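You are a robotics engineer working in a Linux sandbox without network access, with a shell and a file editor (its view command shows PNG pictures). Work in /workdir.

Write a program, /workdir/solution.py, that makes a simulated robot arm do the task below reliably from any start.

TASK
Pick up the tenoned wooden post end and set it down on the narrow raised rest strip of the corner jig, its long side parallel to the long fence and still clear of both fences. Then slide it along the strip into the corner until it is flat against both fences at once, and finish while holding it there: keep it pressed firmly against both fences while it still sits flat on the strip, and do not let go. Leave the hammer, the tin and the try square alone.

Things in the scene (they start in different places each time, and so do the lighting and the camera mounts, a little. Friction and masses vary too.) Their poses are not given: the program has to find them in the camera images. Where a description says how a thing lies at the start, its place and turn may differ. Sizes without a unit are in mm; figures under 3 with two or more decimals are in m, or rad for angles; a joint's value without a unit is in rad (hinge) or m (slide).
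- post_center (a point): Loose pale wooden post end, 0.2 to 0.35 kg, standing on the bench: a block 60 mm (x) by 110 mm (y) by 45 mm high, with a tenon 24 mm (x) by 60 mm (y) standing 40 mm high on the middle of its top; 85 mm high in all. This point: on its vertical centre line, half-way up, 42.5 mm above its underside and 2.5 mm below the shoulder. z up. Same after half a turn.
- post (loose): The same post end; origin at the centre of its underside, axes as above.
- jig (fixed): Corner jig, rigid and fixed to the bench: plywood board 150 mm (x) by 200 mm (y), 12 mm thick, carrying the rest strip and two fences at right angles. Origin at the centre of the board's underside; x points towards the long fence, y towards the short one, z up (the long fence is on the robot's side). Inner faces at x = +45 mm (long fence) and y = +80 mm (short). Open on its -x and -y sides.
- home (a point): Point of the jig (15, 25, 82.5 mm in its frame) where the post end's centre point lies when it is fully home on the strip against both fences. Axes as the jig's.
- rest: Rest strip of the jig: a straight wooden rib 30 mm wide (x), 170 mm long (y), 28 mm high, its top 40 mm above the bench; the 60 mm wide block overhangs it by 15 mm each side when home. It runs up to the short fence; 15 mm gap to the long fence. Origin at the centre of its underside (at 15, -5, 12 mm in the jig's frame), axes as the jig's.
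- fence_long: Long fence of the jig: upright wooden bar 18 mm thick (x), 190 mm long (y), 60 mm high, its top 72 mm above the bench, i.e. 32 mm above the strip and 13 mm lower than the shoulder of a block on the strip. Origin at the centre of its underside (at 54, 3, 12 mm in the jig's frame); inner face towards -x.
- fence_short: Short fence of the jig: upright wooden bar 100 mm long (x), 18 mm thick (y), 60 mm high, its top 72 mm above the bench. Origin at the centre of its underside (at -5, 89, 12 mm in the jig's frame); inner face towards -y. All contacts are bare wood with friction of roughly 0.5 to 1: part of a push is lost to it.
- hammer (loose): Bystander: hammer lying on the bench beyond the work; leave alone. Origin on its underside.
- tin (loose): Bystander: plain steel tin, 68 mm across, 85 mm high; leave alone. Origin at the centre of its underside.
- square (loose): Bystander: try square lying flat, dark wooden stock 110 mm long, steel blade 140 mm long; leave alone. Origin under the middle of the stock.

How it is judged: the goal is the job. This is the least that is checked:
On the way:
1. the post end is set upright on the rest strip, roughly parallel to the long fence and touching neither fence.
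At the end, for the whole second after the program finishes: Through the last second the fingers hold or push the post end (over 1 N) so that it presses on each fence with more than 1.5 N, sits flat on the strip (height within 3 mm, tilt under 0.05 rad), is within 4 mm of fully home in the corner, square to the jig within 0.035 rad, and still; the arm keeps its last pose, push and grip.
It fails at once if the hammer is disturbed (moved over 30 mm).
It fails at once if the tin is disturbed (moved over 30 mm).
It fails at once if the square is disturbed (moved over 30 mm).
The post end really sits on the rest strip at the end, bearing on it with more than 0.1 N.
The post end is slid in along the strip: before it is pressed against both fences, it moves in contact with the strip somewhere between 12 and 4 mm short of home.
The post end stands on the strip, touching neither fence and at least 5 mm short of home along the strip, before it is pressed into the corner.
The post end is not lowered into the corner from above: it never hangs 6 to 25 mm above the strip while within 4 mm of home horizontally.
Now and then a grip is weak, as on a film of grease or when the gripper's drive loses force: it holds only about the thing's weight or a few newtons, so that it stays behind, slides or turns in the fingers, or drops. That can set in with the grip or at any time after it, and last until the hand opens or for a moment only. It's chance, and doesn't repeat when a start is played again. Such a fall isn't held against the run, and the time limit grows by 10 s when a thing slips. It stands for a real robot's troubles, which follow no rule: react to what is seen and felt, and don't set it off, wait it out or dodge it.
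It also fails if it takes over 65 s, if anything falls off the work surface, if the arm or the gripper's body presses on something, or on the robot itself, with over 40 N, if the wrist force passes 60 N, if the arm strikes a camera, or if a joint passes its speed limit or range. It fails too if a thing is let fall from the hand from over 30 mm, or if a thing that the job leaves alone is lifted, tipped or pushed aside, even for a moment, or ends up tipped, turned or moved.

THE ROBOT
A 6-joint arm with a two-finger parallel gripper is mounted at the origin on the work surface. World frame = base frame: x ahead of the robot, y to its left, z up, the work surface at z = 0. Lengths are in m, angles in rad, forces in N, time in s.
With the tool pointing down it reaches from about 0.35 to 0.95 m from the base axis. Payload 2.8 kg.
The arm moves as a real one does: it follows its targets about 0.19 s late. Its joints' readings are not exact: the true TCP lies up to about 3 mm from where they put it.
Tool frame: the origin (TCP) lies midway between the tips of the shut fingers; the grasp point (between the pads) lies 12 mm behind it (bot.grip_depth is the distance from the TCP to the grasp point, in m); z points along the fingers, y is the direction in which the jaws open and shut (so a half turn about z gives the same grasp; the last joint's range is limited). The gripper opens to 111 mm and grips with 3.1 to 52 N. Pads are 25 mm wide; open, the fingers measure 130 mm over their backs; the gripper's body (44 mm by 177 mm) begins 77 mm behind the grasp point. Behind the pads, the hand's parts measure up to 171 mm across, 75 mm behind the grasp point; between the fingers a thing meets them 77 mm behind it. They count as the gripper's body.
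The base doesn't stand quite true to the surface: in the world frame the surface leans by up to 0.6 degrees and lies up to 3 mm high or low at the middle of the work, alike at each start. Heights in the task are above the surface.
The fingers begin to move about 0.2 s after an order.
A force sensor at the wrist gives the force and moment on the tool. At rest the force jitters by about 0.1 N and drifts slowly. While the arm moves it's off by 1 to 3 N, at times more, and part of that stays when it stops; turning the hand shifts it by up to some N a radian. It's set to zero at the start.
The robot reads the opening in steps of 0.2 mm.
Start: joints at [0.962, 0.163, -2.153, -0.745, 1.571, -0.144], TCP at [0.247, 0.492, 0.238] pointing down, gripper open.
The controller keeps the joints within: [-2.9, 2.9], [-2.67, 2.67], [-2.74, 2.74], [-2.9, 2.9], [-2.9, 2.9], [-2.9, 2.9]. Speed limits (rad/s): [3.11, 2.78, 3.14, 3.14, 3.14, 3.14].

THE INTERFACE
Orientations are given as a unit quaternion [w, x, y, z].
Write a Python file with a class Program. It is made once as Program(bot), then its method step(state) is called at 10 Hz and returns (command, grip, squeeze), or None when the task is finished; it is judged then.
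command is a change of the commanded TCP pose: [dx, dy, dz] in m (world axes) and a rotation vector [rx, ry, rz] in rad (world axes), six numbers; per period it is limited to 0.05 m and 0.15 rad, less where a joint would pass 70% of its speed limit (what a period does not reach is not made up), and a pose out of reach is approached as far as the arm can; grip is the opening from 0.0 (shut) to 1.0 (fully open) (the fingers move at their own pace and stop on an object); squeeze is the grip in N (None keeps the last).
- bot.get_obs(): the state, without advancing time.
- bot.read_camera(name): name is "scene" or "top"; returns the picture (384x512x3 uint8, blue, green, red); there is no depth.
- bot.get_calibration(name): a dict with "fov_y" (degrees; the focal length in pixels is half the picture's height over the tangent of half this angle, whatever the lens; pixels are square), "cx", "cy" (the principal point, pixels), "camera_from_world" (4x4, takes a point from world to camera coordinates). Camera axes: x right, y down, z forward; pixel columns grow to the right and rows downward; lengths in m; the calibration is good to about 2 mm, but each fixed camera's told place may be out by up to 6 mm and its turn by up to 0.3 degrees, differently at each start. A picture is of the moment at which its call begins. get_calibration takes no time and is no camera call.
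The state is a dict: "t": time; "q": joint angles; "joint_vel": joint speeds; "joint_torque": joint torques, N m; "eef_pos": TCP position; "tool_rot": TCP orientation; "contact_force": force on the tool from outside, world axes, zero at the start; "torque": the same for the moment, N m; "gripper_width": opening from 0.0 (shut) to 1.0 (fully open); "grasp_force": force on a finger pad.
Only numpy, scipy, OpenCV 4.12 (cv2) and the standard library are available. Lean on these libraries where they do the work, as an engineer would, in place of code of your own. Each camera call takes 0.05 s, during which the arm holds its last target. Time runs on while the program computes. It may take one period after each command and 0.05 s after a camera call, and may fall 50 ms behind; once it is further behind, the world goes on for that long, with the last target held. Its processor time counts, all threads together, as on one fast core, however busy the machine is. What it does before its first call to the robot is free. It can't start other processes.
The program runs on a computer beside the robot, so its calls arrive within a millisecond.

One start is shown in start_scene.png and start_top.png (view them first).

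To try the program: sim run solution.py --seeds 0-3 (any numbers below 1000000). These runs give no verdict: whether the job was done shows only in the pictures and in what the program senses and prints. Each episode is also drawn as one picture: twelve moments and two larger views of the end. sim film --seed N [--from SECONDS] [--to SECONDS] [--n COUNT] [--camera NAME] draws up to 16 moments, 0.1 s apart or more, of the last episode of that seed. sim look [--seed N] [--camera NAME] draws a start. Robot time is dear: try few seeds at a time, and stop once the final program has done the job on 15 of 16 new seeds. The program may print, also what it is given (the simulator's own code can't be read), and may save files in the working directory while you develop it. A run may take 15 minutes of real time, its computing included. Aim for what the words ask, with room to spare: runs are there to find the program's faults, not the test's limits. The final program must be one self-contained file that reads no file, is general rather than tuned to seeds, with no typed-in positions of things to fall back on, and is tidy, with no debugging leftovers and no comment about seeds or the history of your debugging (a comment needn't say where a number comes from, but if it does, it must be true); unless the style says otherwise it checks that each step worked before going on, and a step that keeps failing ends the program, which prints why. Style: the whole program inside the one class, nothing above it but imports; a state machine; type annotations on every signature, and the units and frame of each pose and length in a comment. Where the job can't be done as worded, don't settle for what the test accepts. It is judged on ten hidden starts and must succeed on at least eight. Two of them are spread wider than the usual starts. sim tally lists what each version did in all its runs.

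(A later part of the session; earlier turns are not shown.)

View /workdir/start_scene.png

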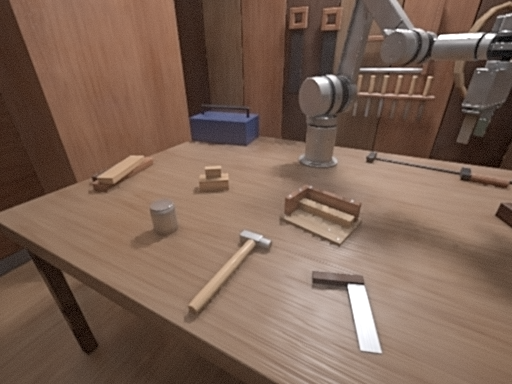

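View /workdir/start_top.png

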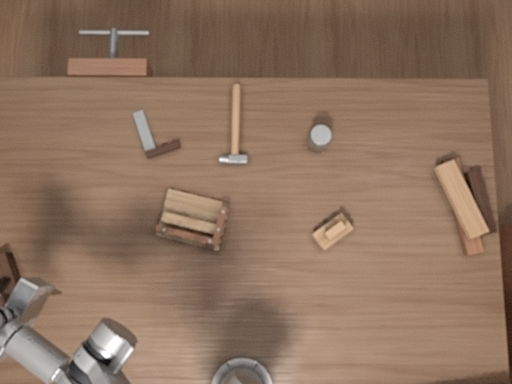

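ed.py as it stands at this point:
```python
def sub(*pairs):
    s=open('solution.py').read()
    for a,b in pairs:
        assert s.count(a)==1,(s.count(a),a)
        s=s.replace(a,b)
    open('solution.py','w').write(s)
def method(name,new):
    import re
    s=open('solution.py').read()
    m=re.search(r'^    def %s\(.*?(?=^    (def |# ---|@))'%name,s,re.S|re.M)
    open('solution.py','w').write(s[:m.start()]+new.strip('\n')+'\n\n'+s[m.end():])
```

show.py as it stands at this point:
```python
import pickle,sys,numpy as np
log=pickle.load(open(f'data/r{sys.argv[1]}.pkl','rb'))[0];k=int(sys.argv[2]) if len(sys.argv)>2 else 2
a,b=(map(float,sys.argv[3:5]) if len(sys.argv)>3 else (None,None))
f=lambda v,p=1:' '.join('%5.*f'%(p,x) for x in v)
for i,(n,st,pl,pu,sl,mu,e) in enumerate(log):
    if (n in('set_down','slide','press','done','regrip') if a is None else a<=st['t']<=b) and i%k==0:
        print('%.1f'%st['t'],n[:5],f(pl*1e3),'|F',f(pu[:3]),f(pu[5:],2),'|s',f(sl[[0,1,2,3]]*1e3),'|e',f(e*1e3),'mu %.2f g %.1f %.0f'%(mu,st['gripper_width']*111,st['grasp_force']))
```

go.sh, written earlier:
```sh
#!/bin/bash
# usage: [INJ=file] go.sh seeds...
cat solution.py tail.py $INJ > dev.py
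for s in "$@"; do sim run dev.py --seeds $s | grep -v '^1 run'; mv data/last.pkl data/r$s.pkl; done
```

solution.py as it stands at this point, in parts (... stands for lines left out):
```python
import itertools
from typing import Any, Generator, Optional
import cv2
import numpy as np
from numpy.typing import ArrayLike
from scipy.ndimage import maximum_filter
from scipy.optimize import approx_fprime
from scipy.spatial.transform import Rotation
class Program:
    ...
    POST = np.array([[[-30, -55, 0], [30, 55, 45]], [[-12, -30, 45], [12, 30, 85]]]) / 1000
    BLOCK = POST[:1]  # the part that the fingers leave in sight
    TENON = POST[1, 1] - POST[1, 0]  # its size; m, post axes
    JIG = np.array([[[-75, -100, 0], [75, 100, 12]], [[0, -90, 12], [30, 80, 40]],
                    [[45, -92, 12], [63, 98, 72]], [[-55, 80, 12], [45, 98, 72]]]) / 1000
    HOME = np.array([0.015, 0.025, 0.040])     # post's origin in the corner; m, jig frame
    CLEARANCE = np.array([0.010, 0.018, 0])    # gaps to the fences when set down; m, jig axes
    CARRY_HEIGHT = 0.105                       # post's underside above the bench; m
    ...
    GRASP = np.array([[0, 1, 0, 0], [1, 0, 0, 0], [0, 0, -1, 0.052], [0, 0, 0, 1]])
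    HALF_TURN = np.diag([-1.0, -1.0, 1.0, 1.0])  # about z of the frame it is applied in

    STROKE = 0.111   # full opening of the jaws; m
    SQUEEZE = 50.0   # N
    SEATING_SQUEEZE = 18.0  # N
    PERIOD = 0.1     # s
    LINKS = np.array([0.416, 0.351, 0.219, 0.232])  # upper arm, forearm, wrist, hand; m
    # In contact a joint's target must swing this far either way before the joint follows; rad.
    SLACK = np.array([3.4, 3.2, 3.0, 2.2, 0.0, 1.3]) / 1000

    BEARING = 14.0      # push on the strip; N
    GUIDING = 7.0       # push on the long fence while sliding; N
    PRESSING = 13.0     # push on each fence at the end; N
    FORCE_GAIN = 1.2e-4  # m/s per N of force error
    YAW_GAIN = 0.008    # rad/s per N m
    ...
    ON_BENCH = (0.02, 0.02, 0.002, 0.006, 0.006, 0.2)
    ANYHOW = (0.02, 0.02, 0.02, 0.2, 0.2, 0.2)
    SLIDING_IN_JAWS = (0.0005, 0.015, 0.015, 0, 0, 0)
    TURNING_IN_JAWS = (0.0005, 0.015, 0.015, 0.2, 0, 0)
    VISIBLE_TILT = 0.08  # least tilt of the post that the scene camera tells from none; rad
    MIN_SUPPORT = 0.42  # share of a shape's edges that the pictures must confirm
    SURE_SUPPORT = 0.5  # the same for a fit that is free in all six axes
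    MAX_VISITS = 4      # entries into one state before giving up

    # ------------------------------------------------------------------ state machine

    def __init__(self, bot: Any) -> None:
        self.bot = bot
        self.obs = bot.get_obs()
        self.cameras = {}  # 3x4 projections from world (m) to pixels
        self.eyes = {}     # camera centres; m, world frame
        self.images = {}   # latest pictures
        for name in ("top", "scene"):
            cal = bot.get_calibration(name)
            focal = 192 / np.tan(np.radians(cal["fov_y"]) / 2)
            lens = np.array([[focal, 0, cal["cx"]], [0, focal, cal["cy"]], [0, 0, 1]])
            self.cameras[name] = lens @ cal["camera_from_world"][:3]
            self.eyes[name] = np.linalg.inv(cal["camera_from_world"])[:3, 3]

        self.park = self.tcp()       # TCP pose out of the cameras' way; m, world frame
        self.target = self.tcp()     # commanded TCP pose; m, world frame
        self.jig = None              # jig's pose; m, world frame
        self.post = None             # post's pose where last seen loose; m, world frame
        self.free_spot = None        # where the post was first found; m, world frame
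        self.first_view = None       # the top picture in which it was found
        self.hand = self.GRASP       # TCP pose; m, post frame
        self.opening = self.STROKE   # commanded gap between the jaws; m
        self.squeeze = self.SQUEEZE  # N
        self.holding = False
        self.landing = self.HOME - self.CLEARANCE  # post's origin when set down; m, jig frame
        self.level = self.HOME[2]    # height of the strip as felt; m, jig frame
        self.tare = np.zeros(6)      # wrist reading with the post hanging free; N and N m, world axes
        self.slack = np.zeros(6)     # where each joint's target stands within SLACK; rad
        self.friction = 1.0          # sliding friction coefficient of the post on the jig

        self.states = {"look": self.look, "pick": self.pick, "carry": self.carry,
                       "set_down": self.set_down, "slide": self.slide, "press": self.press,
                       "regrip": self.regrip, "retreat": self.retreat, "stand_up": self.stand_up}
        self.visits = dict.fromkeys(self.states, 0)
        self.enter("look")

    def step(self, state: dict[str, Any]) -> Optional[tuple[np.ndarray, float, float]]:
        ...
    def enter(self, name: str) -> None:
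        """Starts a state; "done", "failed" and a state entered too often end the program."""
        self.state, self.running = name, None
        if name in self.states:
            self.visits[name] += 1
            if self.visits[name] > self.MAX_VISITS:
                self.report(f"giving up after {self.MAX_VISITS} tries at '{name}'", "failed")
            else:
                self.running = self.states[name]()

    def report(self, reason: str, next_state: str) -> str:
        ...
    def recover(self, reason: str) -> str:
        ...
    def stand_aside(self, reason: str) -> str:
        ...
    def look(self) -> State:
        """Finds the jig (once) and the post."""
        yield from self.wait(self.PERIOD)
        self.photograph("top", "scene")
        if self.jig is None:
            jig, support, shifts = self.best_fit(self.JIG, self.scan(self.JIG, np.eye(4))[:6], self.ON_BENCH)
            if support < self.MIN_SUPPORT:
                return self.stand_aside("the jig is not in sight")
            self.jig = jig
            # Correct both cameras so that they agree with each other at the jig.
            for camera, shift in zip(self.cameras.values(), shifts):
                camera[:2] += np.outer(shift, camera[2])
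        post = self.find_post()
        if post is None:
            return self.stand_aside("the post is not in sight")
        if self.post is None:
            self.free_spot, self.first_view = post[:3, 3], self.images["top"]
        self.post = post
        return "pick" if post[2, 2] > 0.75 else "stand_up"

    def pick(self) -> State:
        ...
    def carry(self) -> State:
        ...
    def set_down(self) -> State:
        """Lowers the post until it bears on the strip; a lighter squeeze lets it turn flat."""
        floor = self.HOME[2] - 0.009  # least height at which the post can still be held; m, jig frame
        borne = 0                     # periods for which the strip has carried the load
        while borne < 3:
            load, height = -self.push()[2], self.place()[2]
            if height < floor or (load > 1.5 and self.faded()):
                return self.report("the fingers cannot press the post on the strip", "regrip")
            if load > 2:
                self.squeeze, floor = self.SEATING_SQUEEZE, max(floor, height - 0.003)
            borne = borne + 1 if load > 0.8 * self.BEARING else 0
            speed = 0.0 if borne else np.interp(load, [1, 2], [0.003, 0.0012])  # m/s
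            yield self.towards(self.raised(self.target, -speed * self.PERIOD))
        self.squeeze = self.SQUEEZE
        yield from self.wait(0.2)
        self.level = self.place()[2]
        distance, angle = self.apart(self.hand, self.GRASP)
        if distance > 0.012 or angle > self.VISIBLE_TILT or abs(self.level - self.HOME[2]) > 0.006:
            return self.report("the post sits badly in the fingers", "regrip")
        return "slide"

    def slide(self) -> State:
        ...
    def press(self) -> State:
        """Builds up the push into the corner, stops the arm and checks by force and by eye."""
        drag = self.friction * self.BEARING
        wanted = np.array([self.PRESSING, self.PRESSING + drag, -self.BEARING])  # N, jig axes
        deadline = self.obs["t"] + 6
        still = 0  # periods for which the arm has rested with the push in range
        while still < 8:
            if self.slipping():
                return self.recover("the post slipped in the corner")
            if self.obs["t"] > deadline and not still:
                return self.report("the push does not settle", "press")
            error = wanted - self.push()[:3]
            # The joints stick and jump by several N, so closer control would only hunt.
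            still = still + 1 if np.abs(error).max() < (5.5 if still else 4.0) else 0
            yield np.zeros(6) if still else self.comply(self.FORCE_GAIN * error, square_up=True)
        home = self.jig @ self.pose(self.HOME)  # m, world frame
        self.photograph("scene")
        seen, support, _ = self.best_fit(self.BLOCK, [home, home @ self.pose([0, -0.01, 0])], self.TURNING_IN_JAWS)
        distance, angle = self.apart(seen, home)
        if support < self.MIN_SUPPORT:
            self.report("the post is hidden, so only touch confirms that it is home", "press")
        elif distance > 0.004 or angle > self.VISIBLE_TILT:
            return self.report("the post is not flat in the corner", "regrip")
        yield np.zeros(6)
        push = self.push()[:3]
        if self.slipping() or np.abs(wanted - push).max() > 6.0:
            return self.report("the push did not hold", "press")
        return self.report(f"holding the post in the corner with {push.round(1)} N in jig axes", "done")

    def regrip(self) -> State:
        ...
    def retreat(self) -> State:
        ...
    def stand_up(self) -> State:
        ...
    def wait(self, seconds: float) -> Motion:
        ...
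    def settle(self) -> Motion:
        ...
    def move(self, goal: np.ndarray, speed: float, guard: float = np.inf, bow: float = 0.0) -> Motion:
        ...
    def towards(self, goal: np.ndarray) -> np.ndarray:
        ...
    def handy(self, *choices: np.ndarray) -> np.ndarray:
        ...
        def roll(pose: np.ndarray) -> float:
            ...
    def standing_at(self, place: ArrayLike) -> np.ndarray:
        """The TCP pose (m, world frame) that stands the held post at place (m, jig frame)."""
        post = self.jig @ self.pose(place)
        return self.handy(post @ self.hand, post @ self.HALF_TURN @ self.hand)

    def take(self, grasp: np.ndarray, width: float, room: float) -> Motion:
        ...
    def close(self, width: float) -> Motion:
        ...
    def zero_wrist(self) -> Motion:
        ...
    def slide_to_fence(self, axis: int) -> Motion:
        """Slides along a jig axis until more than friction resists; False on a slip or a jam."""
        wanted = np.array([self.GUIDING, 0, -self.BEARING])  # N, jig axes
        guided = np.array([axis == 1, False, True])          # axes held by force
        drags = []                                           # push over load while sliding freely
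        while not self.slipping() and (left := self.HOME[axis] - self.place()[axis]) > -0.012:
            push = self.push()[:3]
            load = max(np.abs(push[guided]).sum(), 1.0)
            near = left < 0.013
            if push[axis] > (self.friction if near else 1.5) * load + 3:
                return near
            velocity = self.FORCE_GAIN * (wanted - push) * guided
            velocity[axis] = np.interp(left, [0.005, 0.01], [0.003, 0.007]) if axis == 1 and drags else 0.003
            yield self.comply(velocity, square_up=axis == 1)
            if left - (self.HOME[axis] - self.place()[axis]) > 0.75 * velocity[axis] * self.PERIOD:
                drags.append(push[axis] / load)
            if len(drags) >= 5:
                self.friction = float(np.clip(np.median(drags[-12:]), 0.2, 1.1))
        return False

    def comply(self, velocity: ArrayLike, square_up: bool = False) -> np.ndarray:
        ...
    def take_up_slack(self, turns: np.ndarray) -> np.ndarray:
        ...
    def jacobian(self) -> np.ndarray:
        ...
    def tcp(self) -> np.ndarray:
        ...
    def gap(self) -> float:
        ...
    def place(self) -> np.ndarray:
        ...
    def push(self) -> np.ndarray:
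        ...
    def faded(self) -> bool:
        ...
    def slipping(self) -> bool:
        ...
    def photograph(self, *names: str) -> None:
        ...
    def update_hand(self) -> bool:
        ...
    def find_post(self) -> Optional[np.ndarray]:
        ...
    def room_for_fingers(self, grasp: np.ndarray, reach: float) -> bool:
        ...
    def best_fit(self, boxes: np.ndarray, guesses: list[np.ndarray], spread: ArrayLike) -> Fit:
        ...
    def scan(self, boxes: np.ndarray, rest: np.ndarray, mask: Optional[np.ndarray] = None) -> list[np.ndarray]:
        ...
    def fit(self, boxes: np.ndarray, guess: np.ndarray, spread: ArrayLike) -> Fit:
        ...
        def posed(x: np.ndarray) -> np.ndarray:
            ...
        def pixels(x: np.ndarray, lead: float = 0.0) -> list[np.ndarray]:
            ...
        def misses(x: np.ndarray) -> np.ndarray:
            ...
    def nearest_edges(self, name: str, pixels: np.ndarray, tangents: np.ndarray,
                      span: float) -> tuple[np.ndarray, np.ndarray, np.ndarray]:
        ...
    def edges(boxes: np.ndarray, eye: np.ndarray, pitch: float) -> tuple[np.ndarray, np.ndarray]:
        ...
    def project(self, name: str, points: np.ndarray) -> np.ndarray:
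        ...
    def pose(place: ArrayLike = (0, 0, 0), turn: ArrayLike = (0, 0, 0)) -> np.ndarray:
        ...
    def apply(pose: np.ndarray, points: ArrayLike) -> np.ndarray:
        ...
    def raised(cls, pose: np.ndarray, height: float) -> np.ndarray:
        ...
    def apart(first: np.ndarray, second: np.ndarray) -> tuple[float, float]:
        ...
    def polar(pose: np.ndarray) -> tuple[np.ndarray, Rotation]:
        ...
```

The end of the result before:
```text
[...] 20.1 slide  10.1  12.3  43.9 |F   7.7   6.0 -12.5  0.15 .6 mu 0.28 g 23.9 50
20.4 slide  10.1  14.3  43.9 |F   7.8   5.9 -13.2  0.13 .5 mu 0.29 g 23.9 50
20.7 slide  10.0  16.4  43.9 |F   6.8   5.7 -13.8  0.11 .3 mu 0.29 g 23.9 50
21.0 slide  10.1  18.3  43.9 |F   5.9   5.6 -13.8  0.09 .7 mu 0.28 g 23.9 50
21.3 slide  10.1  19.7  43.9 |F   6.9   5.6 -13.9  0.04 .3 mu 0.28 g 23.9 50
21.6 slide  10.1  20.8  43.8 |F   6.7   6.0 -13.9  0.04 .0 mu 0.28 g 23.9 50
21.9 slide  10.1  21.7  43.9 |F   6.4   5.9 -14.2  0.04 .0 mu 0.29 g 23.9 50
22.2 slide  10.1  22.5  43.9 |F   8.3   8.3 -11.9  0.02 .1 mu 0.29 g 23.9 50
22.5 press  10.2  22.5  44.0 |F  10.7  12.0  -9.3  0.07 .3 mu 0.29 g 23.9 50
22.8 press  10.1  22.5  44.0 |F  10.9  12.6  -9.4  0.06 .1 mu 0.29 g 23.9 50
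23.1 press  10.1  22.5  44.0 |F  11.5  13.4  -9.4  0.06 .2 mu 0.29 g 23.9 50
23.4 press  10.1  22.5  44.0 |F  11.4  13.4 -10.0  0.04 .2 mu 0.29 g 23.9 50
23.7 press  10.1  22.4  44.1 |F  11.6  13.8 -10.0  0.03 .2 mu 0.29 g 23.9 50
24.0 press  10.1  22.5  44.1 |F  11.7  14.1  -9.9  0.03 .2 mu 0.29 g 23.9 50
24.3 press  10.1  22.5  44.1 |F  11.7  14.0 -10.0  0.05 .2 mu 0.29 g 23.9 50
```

```bash
cd /workdir; cat > e10.py <<'E'
from ed import *
sub(('''                self.squeeze, floor = self.SEATING_SQUEEZE, max(floor, height - 0.003)
''','''                floor = max(floor, height - 0.003)
                self.squeeze = self.SQUEEZE if self.previous == "regrip" else self.SEATING_SQUEEZE
'''),
('''"""Lowers the post until it bears on the strip; a lighter squeeze lets it turn flat."""''',
'''"""Lowers the post until it bears on the strip.

        A lighter squeeze lets it turn flat between the pads; after a regrip it is flat already.
        """'''),
('self.state, self.running = name, None','self.previous, self.state, self.running = self.state, name, None'),
('''        self.enter("look")
''','''        self.previous = self.state = self.running = None
        self.enter("look")
'''),
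('[3.4, 3.2, 3.0, 2.2, 0.0, 1.3]','[3.4, 3.7, 3.0, 2.2, 0.0, 1.3]'),
('MAX_VISITS = 4','MAX_VISITS = 5'),
('''            yield np.zeros(6) if still else''','''            overloaded = error * np.sign(wanted) < -4.0
            if overloaded.any():  # ease off first, before pushing harder anywhere
                error *= overloaded
            yield np.zeros(6) if still else'''))
E
python3 e10.py; sed -i 's/\[1\]>14/[1]>.014/' inj_weak.py
for c in "3 0" "4 1"; do set -- $c; (cat inj_weak.py; echo "MODE=$2") > inj.py; INJ=inj.py ./go.sh $1 | grep -v '  fit'; done; python3 show.py 3 3 30 50 | cut -c1-56,84-
```

```text
seed 3: ran (46.78 s, 0.68 s of it while the program computed)
  peaks (forces smoothed over 0.04 s; joint_speed as a share of its limit): {'wrist_N': 30.63, 'joint_speed': 0.26}
  printed:
      [0.0 look]
      [0.1 pick]
      [6.7 carry]
      [12.7 set_down]
       weak from 12.6833
    15.4 s: the fingers cannot press the post on the strip -> regrip
      [15.4 regrip] [ 4.8  7.3 39.5] [-0.05 -0.55 -1.85 -0.01] mu 1.00
      [18.8 set_down]
      [20.3 slide] [ 4.   7.7 39.1] [ -3.05   2.94 -13.08   0.03] mu 1.00
      [31.0 press] [18.1 27.5 39. ] [  3.84  11.09 -18.25   0.05] mu 0.32
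       weak from 32.0833
    32.2 s: the post slipped in the corner -> regrip
      [32.2 regrip] [19.  27.9 38.5] [ 5.81  2.88 -5.89 -0.04] mu 0.32
      [35.5 set_down]
      [36.4 slide] [18.6 29.5 39.7] [ -3.03  18.07 -17.1    0.3 ] mu 0.32
      [38.3 press] [18.6 29.6 39.7] [  0.87  11.69 -13.84   0.52] mu 0.32
    44.4 s: the push does not settle -> press
      [44.4 press] [18.6 29.6 39.9] [  8.82  16.31 -11.62   0.01] mu 0.32
    45.5 s: holding the post in the corner with [ 9.9 14.6 -8.7] N in jig axes -> done
      [45.5 done] [18.6 29.6 40. ] [ 9.87 14.57 -8.7   0.02] mu 0.32
seed 3 drawn, picture: /workdir/pics/film_39_3.png
seed 4: ran (34.65 s, 0.75 s of it while the program computed)
  peaks (forces smoothed over 0.04 s; joint_speed as a share of its limit): {'wrist_N': 23.36, 'joint_speed': 0.29}
  printed:
      [0.0 look]
      [0.1 pick]
      [7.8 carry]
      [12.9 set_down]
      [15.2 slide] [ 4.5  6.5 43.9] [ -2.05  -1.3  -12.21   0.02] mu 1.00
       weak from 20.55
    20.6 s: the post did not reach the short fence -> regrip
      [20.6 regrip] [10.8 15.6 42.9] [ 5.87  2.76 -7.93  0.02] mu 0.29
      [23.9 set_down]
      [25.1 slide] [ 9.6 13.7 40. ] [ -4.12  -2.73 -12.91   0.01] mu 0.29
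      [28.9 press] [10.1 21.5 40.2] [  6.93   9.58 -10.62   0.09] mu 0.33
    33.4 s: holding the post in the corner with [ 10.5  16.2 -13.1] N in jig axes -> done
      [33.4 done] [10.  21.4 40.4] [ 10.53  16.2  -13.14   0.05] mu 0.33
seed 4 drawn, picture: /workdir/pics/film_40_4.png
30.3 slide  18.1  25.6  39.0 |F   6.0   6.2 -13.7  0.07 |e  -2.9   3.5   2.0  15.1  -3.7  -1.0 mu 0.33 g 23.9 50
30.6 slide  18.1  26.6  39.0 |F   6.3   6.0 -13.2  0.05 |e  -2.8   3.6   2.0  15.2  -3.8  -1.0 mu 0.33 g 23.9 50
30.9 slide  18.1  27.5  39.0 |F   6.4   6.3 -13.5  0.05 |e  -2.9   3.5   2.0  15.2  -3.8  -1.0 mu 0.32 g 23.9 50
31.2 press  18.1  27.5  39.0 |F   2.0  13.7 -20.8  0.07 |e  -2.8  -0.9   1.4  14.6  -4.0   0.9 mu 0.32 g 23.9 50
31.5 press  18.1  27.6  39.0 |F   1.6  14.6 -22.6  0.07 |e  -2.8  -5.0   1.3  15.0  -4.0   2.4 mu 0.32 g 23.9 50
31.8 press  18.1  27.5  38.9 |F   1.6  15.4 -24.3  0.08 |e  -2.8  -5.9   1.1  15.4  -4.0   2.7 mu 0.32 g 23.9 50
32.1 press  18.1  27.5  38.9 |F   1.3  16.1 -26.3  0.08 |e  -2.8  -6.9   0.9  15.9  -4.0   2.8 mu 0.32 g 23.9 50
32.4 regri  18.5  27.9  38.7 |F  11.3   3.4   1.3 -0.02 |e   0.1  -0.1  -0.7  -0.0  -1.4  -0.0 mu 0.32 g 23.9 50
32.7 regri  18.9  28.2  38.6 |F   0.0  -0.1  -0.2  0.01 |e   0.1  -0.1  -0.6  -0.2   0.1  -0.1 mu 0.32 g 36.0 0
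33.1 regri  18.9  28.2  38.6 |F  -0.1  -0.3  -0.1 -0.01 |e   0.5 -13.7   8.3  28.5  -2.8  -6.6 mu 0.32 g 36.0 0
33.4 regri  20.5  27.8  40.2 |F  -0.4  -0.8   0.1  0.01 |e   0.7  -5.9   5.3   9.3  -0.8  -2.2 mu 0.32 g 36.0 0
33.7 regri  19.1  29.5  44.8 |F  -0.1  -0.0   0.5  0.01 |e   0.7  10.7   0.4  -8.2   0.1  -0.0 mu 0.32 g 36.0 0
34.0 regri  19.7  28.9  40.6 |F  -0.3  -0.2  -0.0  0.00 |e   0.7   2.6   0.4  -4.1   0.1   0.0 mu 0.32 g 36.0 0
34.3 regri  19.4  29.2  39.8 |F   0.1  -0.1   0.1 -0.00 |e   0.7   0.1   0.4  -0.3   0.1   0.1 mu 0.32 g 36.0 0
34.6 regri  19.4  29.3  39.7 |F  -0.0  -0.1  -0.1 -0.00 |e   0.0  -0.3   0.0   0.3   0.0  -0.0 mu 0.32 g 36.0 0
34.9 regri  19.3  29.3  39.7 |F   0.0   0.0   0.2 -0.01 |e  -0.0  -0.3  -0.0   0.5   0.0   0.0 mu 0.32 g 36.0 0
35.2 regri  18.9  29.4  40.0 |F   6.9   1.9   3.8  0.29 |e  -0.1  -0.4  -0.2   1.4  -0.6  -0.1 mu 0.32 g 23.9 50
35.5 set_d  18.9  29.4  40.0 |F   6.7   1.9   3.7  0.26 |e  -0.1   0.3  -0.3   0.7  -0.6  -0.1 mu 0.32 g 23.9 50
35.8 set_d  18.9  29.4  39.8 |F   4.9   3.9  -0.9  0.29 |e  -0.1   2.0  -0.4  -1.0  -0.6  -0.2 mu 0.32 g 23.9 50
36.1 set_d  18.6  29.5  39.7 |F  -2.6  17.3 -16.6  0.33 |e  -0.2   1.2  -0.4   0.7  -0.8  -0.2 mu 0.32 g 23.9 50
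36.4 slide  18.6  29.5  39.7 |F  -3.0  18.1 -17.1  0.30 |e  -2.6  -2.3  -6.3   0.3  -0.8  -1.9 mu 0.32 g 23.9 50
36.7 slide  18.6  29.6  39.7 |F  -3.9  18.7 -16.3  0.38 |e  -3.7  -7.7  -8.5  -0.6  -0.8  -2.3 mu 0.32 g 23.9 50
37.0 slide  18.6  29.6  39.7 |F  -4.7  19.3 -14.8  0.46 |e  -4.6  -8.7 -10.6  -1.6  -0.7  -2.7 mu 0.32 g 23.9 50
37.3 slide  18.7  29.6  39.8 |F   2.4   9.1  -7.6  0.50 |e  -5.6  -9.3 -11.4  -0.5  -0.7  -2.4 mu 0.32 g 23.9 50
37.6 slide  18.7  29.6  39.8 |F   5.7   4.0  -2.9  0.51 |e  -6.6  -0.9  -3.9   1.4  -0.6  -1.1 mu 0.32 g 23.9 50
37.9 slide  18.7  29.6  39.9 |F   5.7   3.9  -2.8  0.51 |e  -7.7   0.7  -2.4   1.2  -0.6   0.5 mu 0.32 g 23.9 50
38.2 slide  18.7  29.6  39.9 |F   5.6   4.1  -3.0  0.51 |e  -8.7   2.2  -0.9   1.2  -0.6   0.8 mu 0.32 g 23.9 50
38.5 press  18.5  29.6  39.7 |F  -0.8  14.9 -18.5  0.51 |e  -9.1  -1.4  -2.6   4.7  -0.8   1.8 mu 0.32 g 23.9 50
38.8 press  18.6  29.7  39.7 |F  -0.7  15.1 -18.4  0.53 |e  -9.0  -4.7  -2.4   7.3  -0.7   3.1 mu 0.32 g 23.9 50
39.1 press  18.6  29.6  39.7 |F  -0.9  14.6 -18.5  0.43 |e  -9.0  -6.9  -2.1   7.8  -0.7   3.6 mu 0.32 g 23.9 50
39.4 press  18.5  29.6  39.7 |F  -0.4  14.7 -18.1  0.32 |e  -9.0  -7.2  -1.9   8.2  -0.8   3.3 mu 0.32 g 23.9 50
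39.7 press  18.5  29.7  39.7 |F  -0.6  14.5 -18.6  0.26 |e  -8.9  -7.6  -1.7   8.6  -0.8   3.5 mu 0.32 g 23.9 50
40.0 press  18.5  29.6  39.7 |F  -0.1  14.3 -17.9  0.21 |e  -9.6  -8.2  -7.2   7.3  -0.8   2.1 mu 0.32 g 23.9 50
40.3 press  18.6  29.6  39.7 |F  -0.6  14.3 -18.1  0.19 |e  -9.7  -8.7  -7.7   8.7  -0.8   3.3 mu 0.32 g 23.9 50
40.6 press  18.6  29.6  39.7 |F  -0.5  14.1 -17.9  0.18 |e  -9.9  -9.1  -8.1   8.3  -0.8   2.9 mu 0.32 g 23.9 50
40.9 press  18.6  29.6  39.8 |F   0.4  10.8  -6.9  0.18 |e -10.1  -8.1  -8.2   5.8  -0.7   2.8 mu 0.32 g 23.9 50
41.2 press  18.6  29.7  39.8 |F   1.1  11.5  -7.4  0.14 |e -10.9  -5.1  -8.9   3.2  -0.7   0.1 mu 0.32 g 23.9 50
41.5 press  18.5  29.6  39.8 |F   0.6  17.3 -11.7  0.13 |e -10.8  -6.5  -9.9   2.3  -2.5  -0.1 mu 0.32 g 23.9 50
41.8 press  18.6  29.6  39.8 |F   2.8  17.4 -16.3  0.09 |e -11.0  -9.2 -10.6   2.0  -3.0  -0.3 mu 0.32 g 23.9 50
42.1 press  18.7  29.5  39.8 |F   5.7  12.7 -13.0  0.07 |e -11.1  -9.4 -11.0   1.8  -3.5  -0.5 mu 0.32 g 23.9 50
42.4 press  18.8  29.4  39.8 |F  10.7  10.5  -6.2  0.05 |e -11.0  -1.8  -8.3   1.1  -4.7  -0.8 mu 0.32 g 23.9 50
42.7 press  18.7  29.5  39.9 |F   8.3  14.3  -5.8  0.11 |e -11.2  -0.2  -8.0   0.8  -5.1  -0.5 mu 0.32 g 23.9 50
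43.0 press  18.7  29.5  39.9 |F   8.7  15.3  -6.2  0.09 |e -11.4   0.3 -10.4  -0.0  -5.1  -0.4 mu 0.32 g 23.9 50
43.3 press  18.7  29.5  39.9 |F   9.6  14.4  -6.1  0.06 |e -11.4   0.8 -10.6  -0.3  -5.6  -0.6 mu 0.32 g 23.9 50
43.6 press  18.7  29.5  39.9 |F   8.5  16.4  -9.5  0.05 |e -11.5   1.4  -9.9   0.7  -6.2  -0.7 mu 0.32 g 23.9 50
43.9 press  18.6  29.6  39.8 |F   2.6  22.9 -16.8  0.03 |e  -9.7  -0.2 -10.2   1.1  -6.2   1.8 mu 0.32 g 23.9 50
44.2 press  18.6  29.6  39.9 |F   8.1  17.0 -11.7  0.01 |e -10.3  -0.5 -10.2   1.7  -6.2   1.2 mu 0.32 g 23.9 50
44.5 press  18.6  29.6  39.9 |F   9.2  15.8 -11.8  0.05 |e -11.5   0.1 -10.3   1.4  -6.2   0.1 mu 0.32 g 23.9 50
44.8 press  18.6  29.6  39.9 |F   9.6  15.4  -9.5  0.01 |e -11.5   0.0 -10.1   2.0  -6.2   0.1 mu 0.32 g 23.9 50
45.1 press  18.6  29.6  39.9 |F  10.0  14.4  -8.7  0.03 |e -11.5   0.0 -10.0   2.2  -6.2   0.1 mu 0.32 g 23.9 50
45.5 done  18.6  29.6  40.0 |F   9.9  14.6  -8.7  0.02 |e -11.5   0.1 -10.1   2.2  -6.2   0.1 mu 0.32 g 23.9 50
```

```bash
cd /workdir; awk 'length>120{print FILENAME": "FNR": "length}' solution.py; python3 - <<'E'
import ast
t=ast.parse(open('solution.py').read())
print([type(n).__name__ for n in t.body])
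src=open('solution.py').read()
for f in ast.walk(t):
    if isinstance(f,ast.FunctionDef):
        if f.returns is None or any(a.annotation is None and a.arg not in('self','cls') for a in f.args.args): print('unannotated',f.name)
        if src.count(f.name)<2: print('unused',f.name)
for n in t.body[-1].body:
    if isinstance(n,ast.Assign) and src.count(n.targets[0].id)<2: print('unused',n.targets[0].id)
E
sed -n '/- seeing/,/def fit/p' solution.py
```

```text
['Import', 'ImportFrom', 'Import', 'Import', 'ImportFrom', 'ImportFrom', 'ImportFrom', 'ImportFrom', 'ClassDef']
unused __init__
unused step
    # ------------------------------------------------------------------ seeing

    def photograph(self, *names: str) -> None:
        """Takes new pictures with these cameras, as locally scaled luminance and Lab chroma."""
        self.images = {}
        for name in names:
            picture = np.mean([self.bot.read_camera(name) for _ in range(2)], axis=0, dtype=np.float32)
            lightness, a, b = cv2.split(cv2.cvtColor(picture / 255, cv2.COLOR_BGR2Lab))
            luminance = ((lightness + 16) / 116) ** 3
            self.images[name] = cv2.merge([22 * luminance / cv2.blur(luminance, (27, 27)), 2 * a, 2 * b])

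    def update_hand(self) -> bool:
        """Looks where the post sits between the pads; False if it is not seen there."""
        self.photograph("scene")
        expected = self.tcp() @ np.linalg.inv(self.hand)
        seen, support, _ = self.best_fit(self.BLOCK, [self.raised(expected, -sag) for sag in (0, 0.01, 0.02)],
                                         self.TURNING_IN_JAWS)
        if self.apart(seen, expected)[1] < self.VISIBLE_TILT:
            expected[:3, 3] = seen[:3, 3]
            seen, support, _ = self.fit(self.BLOCK, expected, self.SLIDING_IN_JAWS)
        if support >= self.MIN_SUPPORT:
            self.hand = np.linalg.inv(seen) @ self.tcp()
        return support >= self.MIN_SUPPORT

    def find_post(self) -> Optional[np.ndarray]:
        """The loose post's pose (m, world frame), if it is seen; once handled, it may lie anyhow."""
        beside_jig = [guess for guess in self.scan(self.POST, np.eye(4))
                      if np.any(np.abs((np.linalg.inv(self.jig) @ guess)[:2, 3]) > self.JIG[0, 1, :2])]
        standing, support, _ = self.best_fit(self.POST, beside_jig[:6], self.ON_BENCH)
        if self.post is not None and support < self.SURE_SUPPORT + 0.05:
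            change = np.linalg.norm(cv2.blur(self.images["top"] - self.first_view, (3, 3)), axis=2)
            changed = maximum_filter(change > 4, 5)
            # Turns (rad, world axes) that tip it, each with the height (m) of the block's centre.
            tips = [([0, 0, 0], 0.06), ([0, 0.5, 0], 0.06), ([0, 1.1, 0], 0.05), ([0, 1.57, 0], 0.035),
                    ([0, 1.9, 0], 0.04), ([0, 2.3, 0], 0.05), ([0.4, 0, 0], 0.07), ([0.9, 0, 0], 0.06),
                    ([1.57, 0, 0], 0.06)]
            rests = [self.pose([0, 0, height], turn) @ self.pose(-self.BLOCK[0].mean(0)) for turn, height in tips]
            guesses = [guess for rest in rests for guess in self.scan(self.POST, rest, changed)[:3]]
            fallen = self.best_fit(self.POST, guesses, self.ANYHOW)[0]
            fallen, fallen_support, _ = self.fit(self.POST, fallen, self.ANYHOW)
            if fallen_support > max(support + 0.05, self.SURE_SUPPORT):
                return fallen
        return standing if support > self.MIN_SUPPORT else None

    def room_for_fingers(self, grasp: np.ndarray, reach: float) -> bool:
        """Whether no bystander lies within reach (m) of grasp (m, world frame) along the jaws.

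        Their steel and dark wood have much less colour than the bench, the jig and the post.
        """
        footprint = list(itertools.product(np.linspace(-0.015, 0.015, 7), np.linspace(-reach, reach, 21), [0]))
        pixels = np.float32(self.project("top", self.apply(grasp, footprint)))
        colour = np.linalg.norm(self.first_view[..., 1:], axis=2)
        return cv2.remap(colour, pixels[None], None, cv2.INTER_LINEAR).min() > 0.5 * np.median(colour)

    def best_fit(self, boxes: np.ndarray, guesses: list[np.ndarray], spread: ArrayLike) -> Fit:
        """The best supported fit from several starting poses (m, world frame)."""
        return max((self.fit(boxes, guess, spread) for guess in guesses), key=lambda fit: fit[1])

    def scan(self, boxes: np.ndarray, rest: np.ndarray, mask: Optional[np.ndarray] = None) -> list[np.ndarray]:
        """Likely poses (m, world frame) of a shape, best first, from its level edges in the top picture.

        The pose rest (m, world frame) is turned about z and moved over all of the bench
        that the arm can reach. With a mask of the picture, only the edges within it count.
        """
        cell, corner = 0.004, np.array([0.1, -0.75])  # grid pitch and first cell; m, world frame
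        columns, rows, border = 225, 375, 40
        points, tangents = self.edges(boxes, self.apply(np.linalg.inv(rest), [0, 0, 1]), 0.012)
        points, tangents = self.apply(rest, points), tangents @ rest[:3, :3].T
        level = np.abs(tangents[:, 2]) < 0.1
        points, signs = points[level], np.where(np.abs(tangents[level, 0]) > 0.5, -1, 1)
        heights, layers = np.unique(points[:, 2].round(4), return_inverse=True)
        picture = self.images["top"]
        picture = np.dstack([picture, np.ones(picture.shape[:2], bool) if mask is None else mask])
        fields = []  # per height: the edges' directions as cosine and sine of twice their angle
        for height in heights:
            plane = np.array([[cell, 0, corner[0]], [0, cell, corner[1]], [0, 0, height], [0, 0, 1]])
            plan = cv2.warpPerspective(picture, self.cameras["top"] @ plane, (columns, rows),
                                       flags=cv2.INTER_LINEAR | cv2.WARP_INVERSE_MAP,
                                       borderMode=cv2.BORDER_REPLICATE)
            gx, gy = (cv2.Sobel(plan, -1, *order)[..., :3] * plan[..., 3:] / 8 for order in ((1, 0), (0, 1)))
            energy = (gx * gx + gy * gy).sum(2) + 6
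            fields.append([np.pad(cv2.GaussianBlur(part.sum(2) / energy, (0, 0), 0.7), border)
                           for part in (gx * gx - gy * gy, 2 * gx * gy)])
        yaws = np.arange(0, 2 * np.pi, np.radians(6), dtype=np.float32)
        scores = np.zeros((len(yaws), rows, columns), np.float32)
        for score, yaw in zip(scores, yaws):
            aligned = [cosine * np.cos(2 * yaw) + sine * np.sin(2 * yaw) for cosine, sine in fields]
            cells = np.rint(self.apply(self.pose(turn=[0, 0, yaw]), points)[:, :2] / cell).astype(int)
            for (u, v), layer, sign in zip(cells + border, layers, signs.tolist()):
                score += sign * aligned[layer][v:v + rows, u:u + columns]
        best = scores.max(0)
        v, u = np.nonzero(best == maximum_filter(best, 7))
        places = corner + cell * np.c_[u, v]
        reach = np.linalg.norm(places, axis=1)
        ranked = np.argsort(-best[v, u] * ((reach > 0.3) & (reach < 1.0)))[:40]
        return [self.pose([*places[i], 0], [0, 0, yaws[scores[:, v[i], u[i]].argmax()]]) @ rest for i in ranked]

    def fit(self, boxes: np.ndarray, guess: np.ndarray, spread: ArrayLike) -> Fit:
```

```bash
cd /workdir; cat > e11.py <<'E'
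from ed import *
sub(('''        expected = self.tcp() @ np.linalg.inv(self.hand)
''','''        expected = self.tcp() @ np.linalg.inv(self.hand)  # post's pose; m, world frame
'''),
('''        post = self.jig @ self.pose(place)
''','''        post = self.jig @ self.pose(place)  # m, world frame
'''),
('''        post = self.find_post()
''','''        post = self.find_post()  # m, world frame
'''),
('''            load, height = -self.push()[2], self.place()[2]
''','''            load, height = -self.push()[2], self.place()[2]  # N; m, jig frame
'''),
('near = left < 0.013','near = left < 0.013  # left: way still to go; m, jig axes'))
E
python3 e11.py; sim run solution.py --seeds 100-103; sim run solution.py --seeds 104-107
```

```text
seed 100: ran (44.81 s, 1.51 s of it while the program computed)
  peaks (forces smoothed over 0.04 s; joint_speed as a share of its limit): {'wrist_N': 38.76, 'joint_speed': 0.26}
  printed:
    7.4 s: the post has left the fingers -> retreat
    15.5 s: no firm grip on the tenon -> retreat
    24.0 s: no firm grip on the tenon -> retreat
    32.2 s: no firm grip on the tenon -> retreat
    40.4 s: no firm grip on the tenon -> retreat
    43.5 s: giving up after 5 tries at 'look' -> failed
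seed 101: ran (30.32 s, 0.82 s of it while the program computed)
  peaks (forces smoothed over 0.04 s; joint_speed as a share of its limit): {'wrist_N': 25.0, 'joint_speed': 0.33}
  printed:
    29.0 s: holding the post in the corner with [  9.2  13.4 -13.9] N in jig axes -> done
seed 102: ran (35.92 s, 0.82 s of it while the program computed)
  peaks (forces smoothed over 0.04 s; joint_speed as a share of its limit): {'wrist_N': 20.25, 'joint_speed': 0.27}
  printed:
    34.4 s: the post is hidden, so only touch confirms that it is home -> press
    34.6 s: holding the post in the corner with [  9.8  14.4 -13. ] N in jig axes -> done
seed 103: ran (36.81 s, 0.81 s of it while the program computed)
  peaks (forces smoothed over 0.04 s; joint_speed as a share of its limit): {'wrist_N': 37.47, 'joint_speed': 0.22}
  printed:
    35.5 s: holding the post in the corner with [  9.   13.7 -13.7] N in jig axes -> done
seed 100 drawn, picture: /workdir/pics/film_44_100.png
seed 101 drawn, picture: /workdir/pics/film_44_101.png
seed 102 drawn, picture: /workdir/pics/film_44_102.png
seed 103 drawn, picture: /workdir/pics/film_44_103.png
4 run
seed 104: ran (27.2 s, 0.8 s of it while the program computed)
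  peaks (forces smoothed over 0.04 s; joint_speed as a share of its limit): {'wrist_N': 18.35, 'joint_speed': 0.26}
  printed:
    25.9 s: holding the post in the corner with [10.6 13.4 -8.9] N in jig axes -> done
seed 105: ran (52.18 s, 7.18 s of it while the program computed)
  peaks (forces smoothed over 0.04 s; joint_speed as a share of its limit): {'wrist_N': 47.81, 'joint_speed': 0.3}
  printed:
    5.6 s: no firm grip on the tenon -> retreat
    16.0 s: no firm grip on the tenon -> retreat
    26.4 s: no firm grip on the tenon -> retreat
    36.9 s: no firm grip on the tenon -> retreat
    47.4 s: no firm grip on the tenon -> retreat
    50.9 s: giving up after 5 tries at 'look' -> failed
seed 106: ran (38.23 s, 0.83 s of it while the program computed)
  peaks (forces smoothed over 0.04 s; joint_speed as a share of its limit): {'wrist_N': 27.38, 'joint_speed': 0.23}
  printed:
    16.9 s: the fingers cannot press the post on the strip -> regrip
    36.9 s: holding the post in the corner with [ 11.7  15.8 -11.4] N in jig axes -> done
seed 107: ran (30.74 s, 0.84 s of it while the program computed)
  peaks (forces smoothed over 0.04 s; joint_speed as a share of its limit): {'wrist_N': 23.73, 'joint_speed': 0.27}
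  printed:
    29.4 s: holding the post in the corner with [11.3 15.1 -9.5] N in jig axes -> done
seed 104 drawn, picture: /workdir/pics/film_48_104.png
seed 105 drawn, picture: /workdir/pics/film_48_105.png
seed 106 drawn, picture: /workdir/pics/film_48_106.png
seed 107 drawn, picture: /workdir/pics/film_48_107.png
4 run
```

View /workdir/pics/film_44_100.png

View /workdir/pics/film_48_105.png

View /workdir/pics/film_44_102.png

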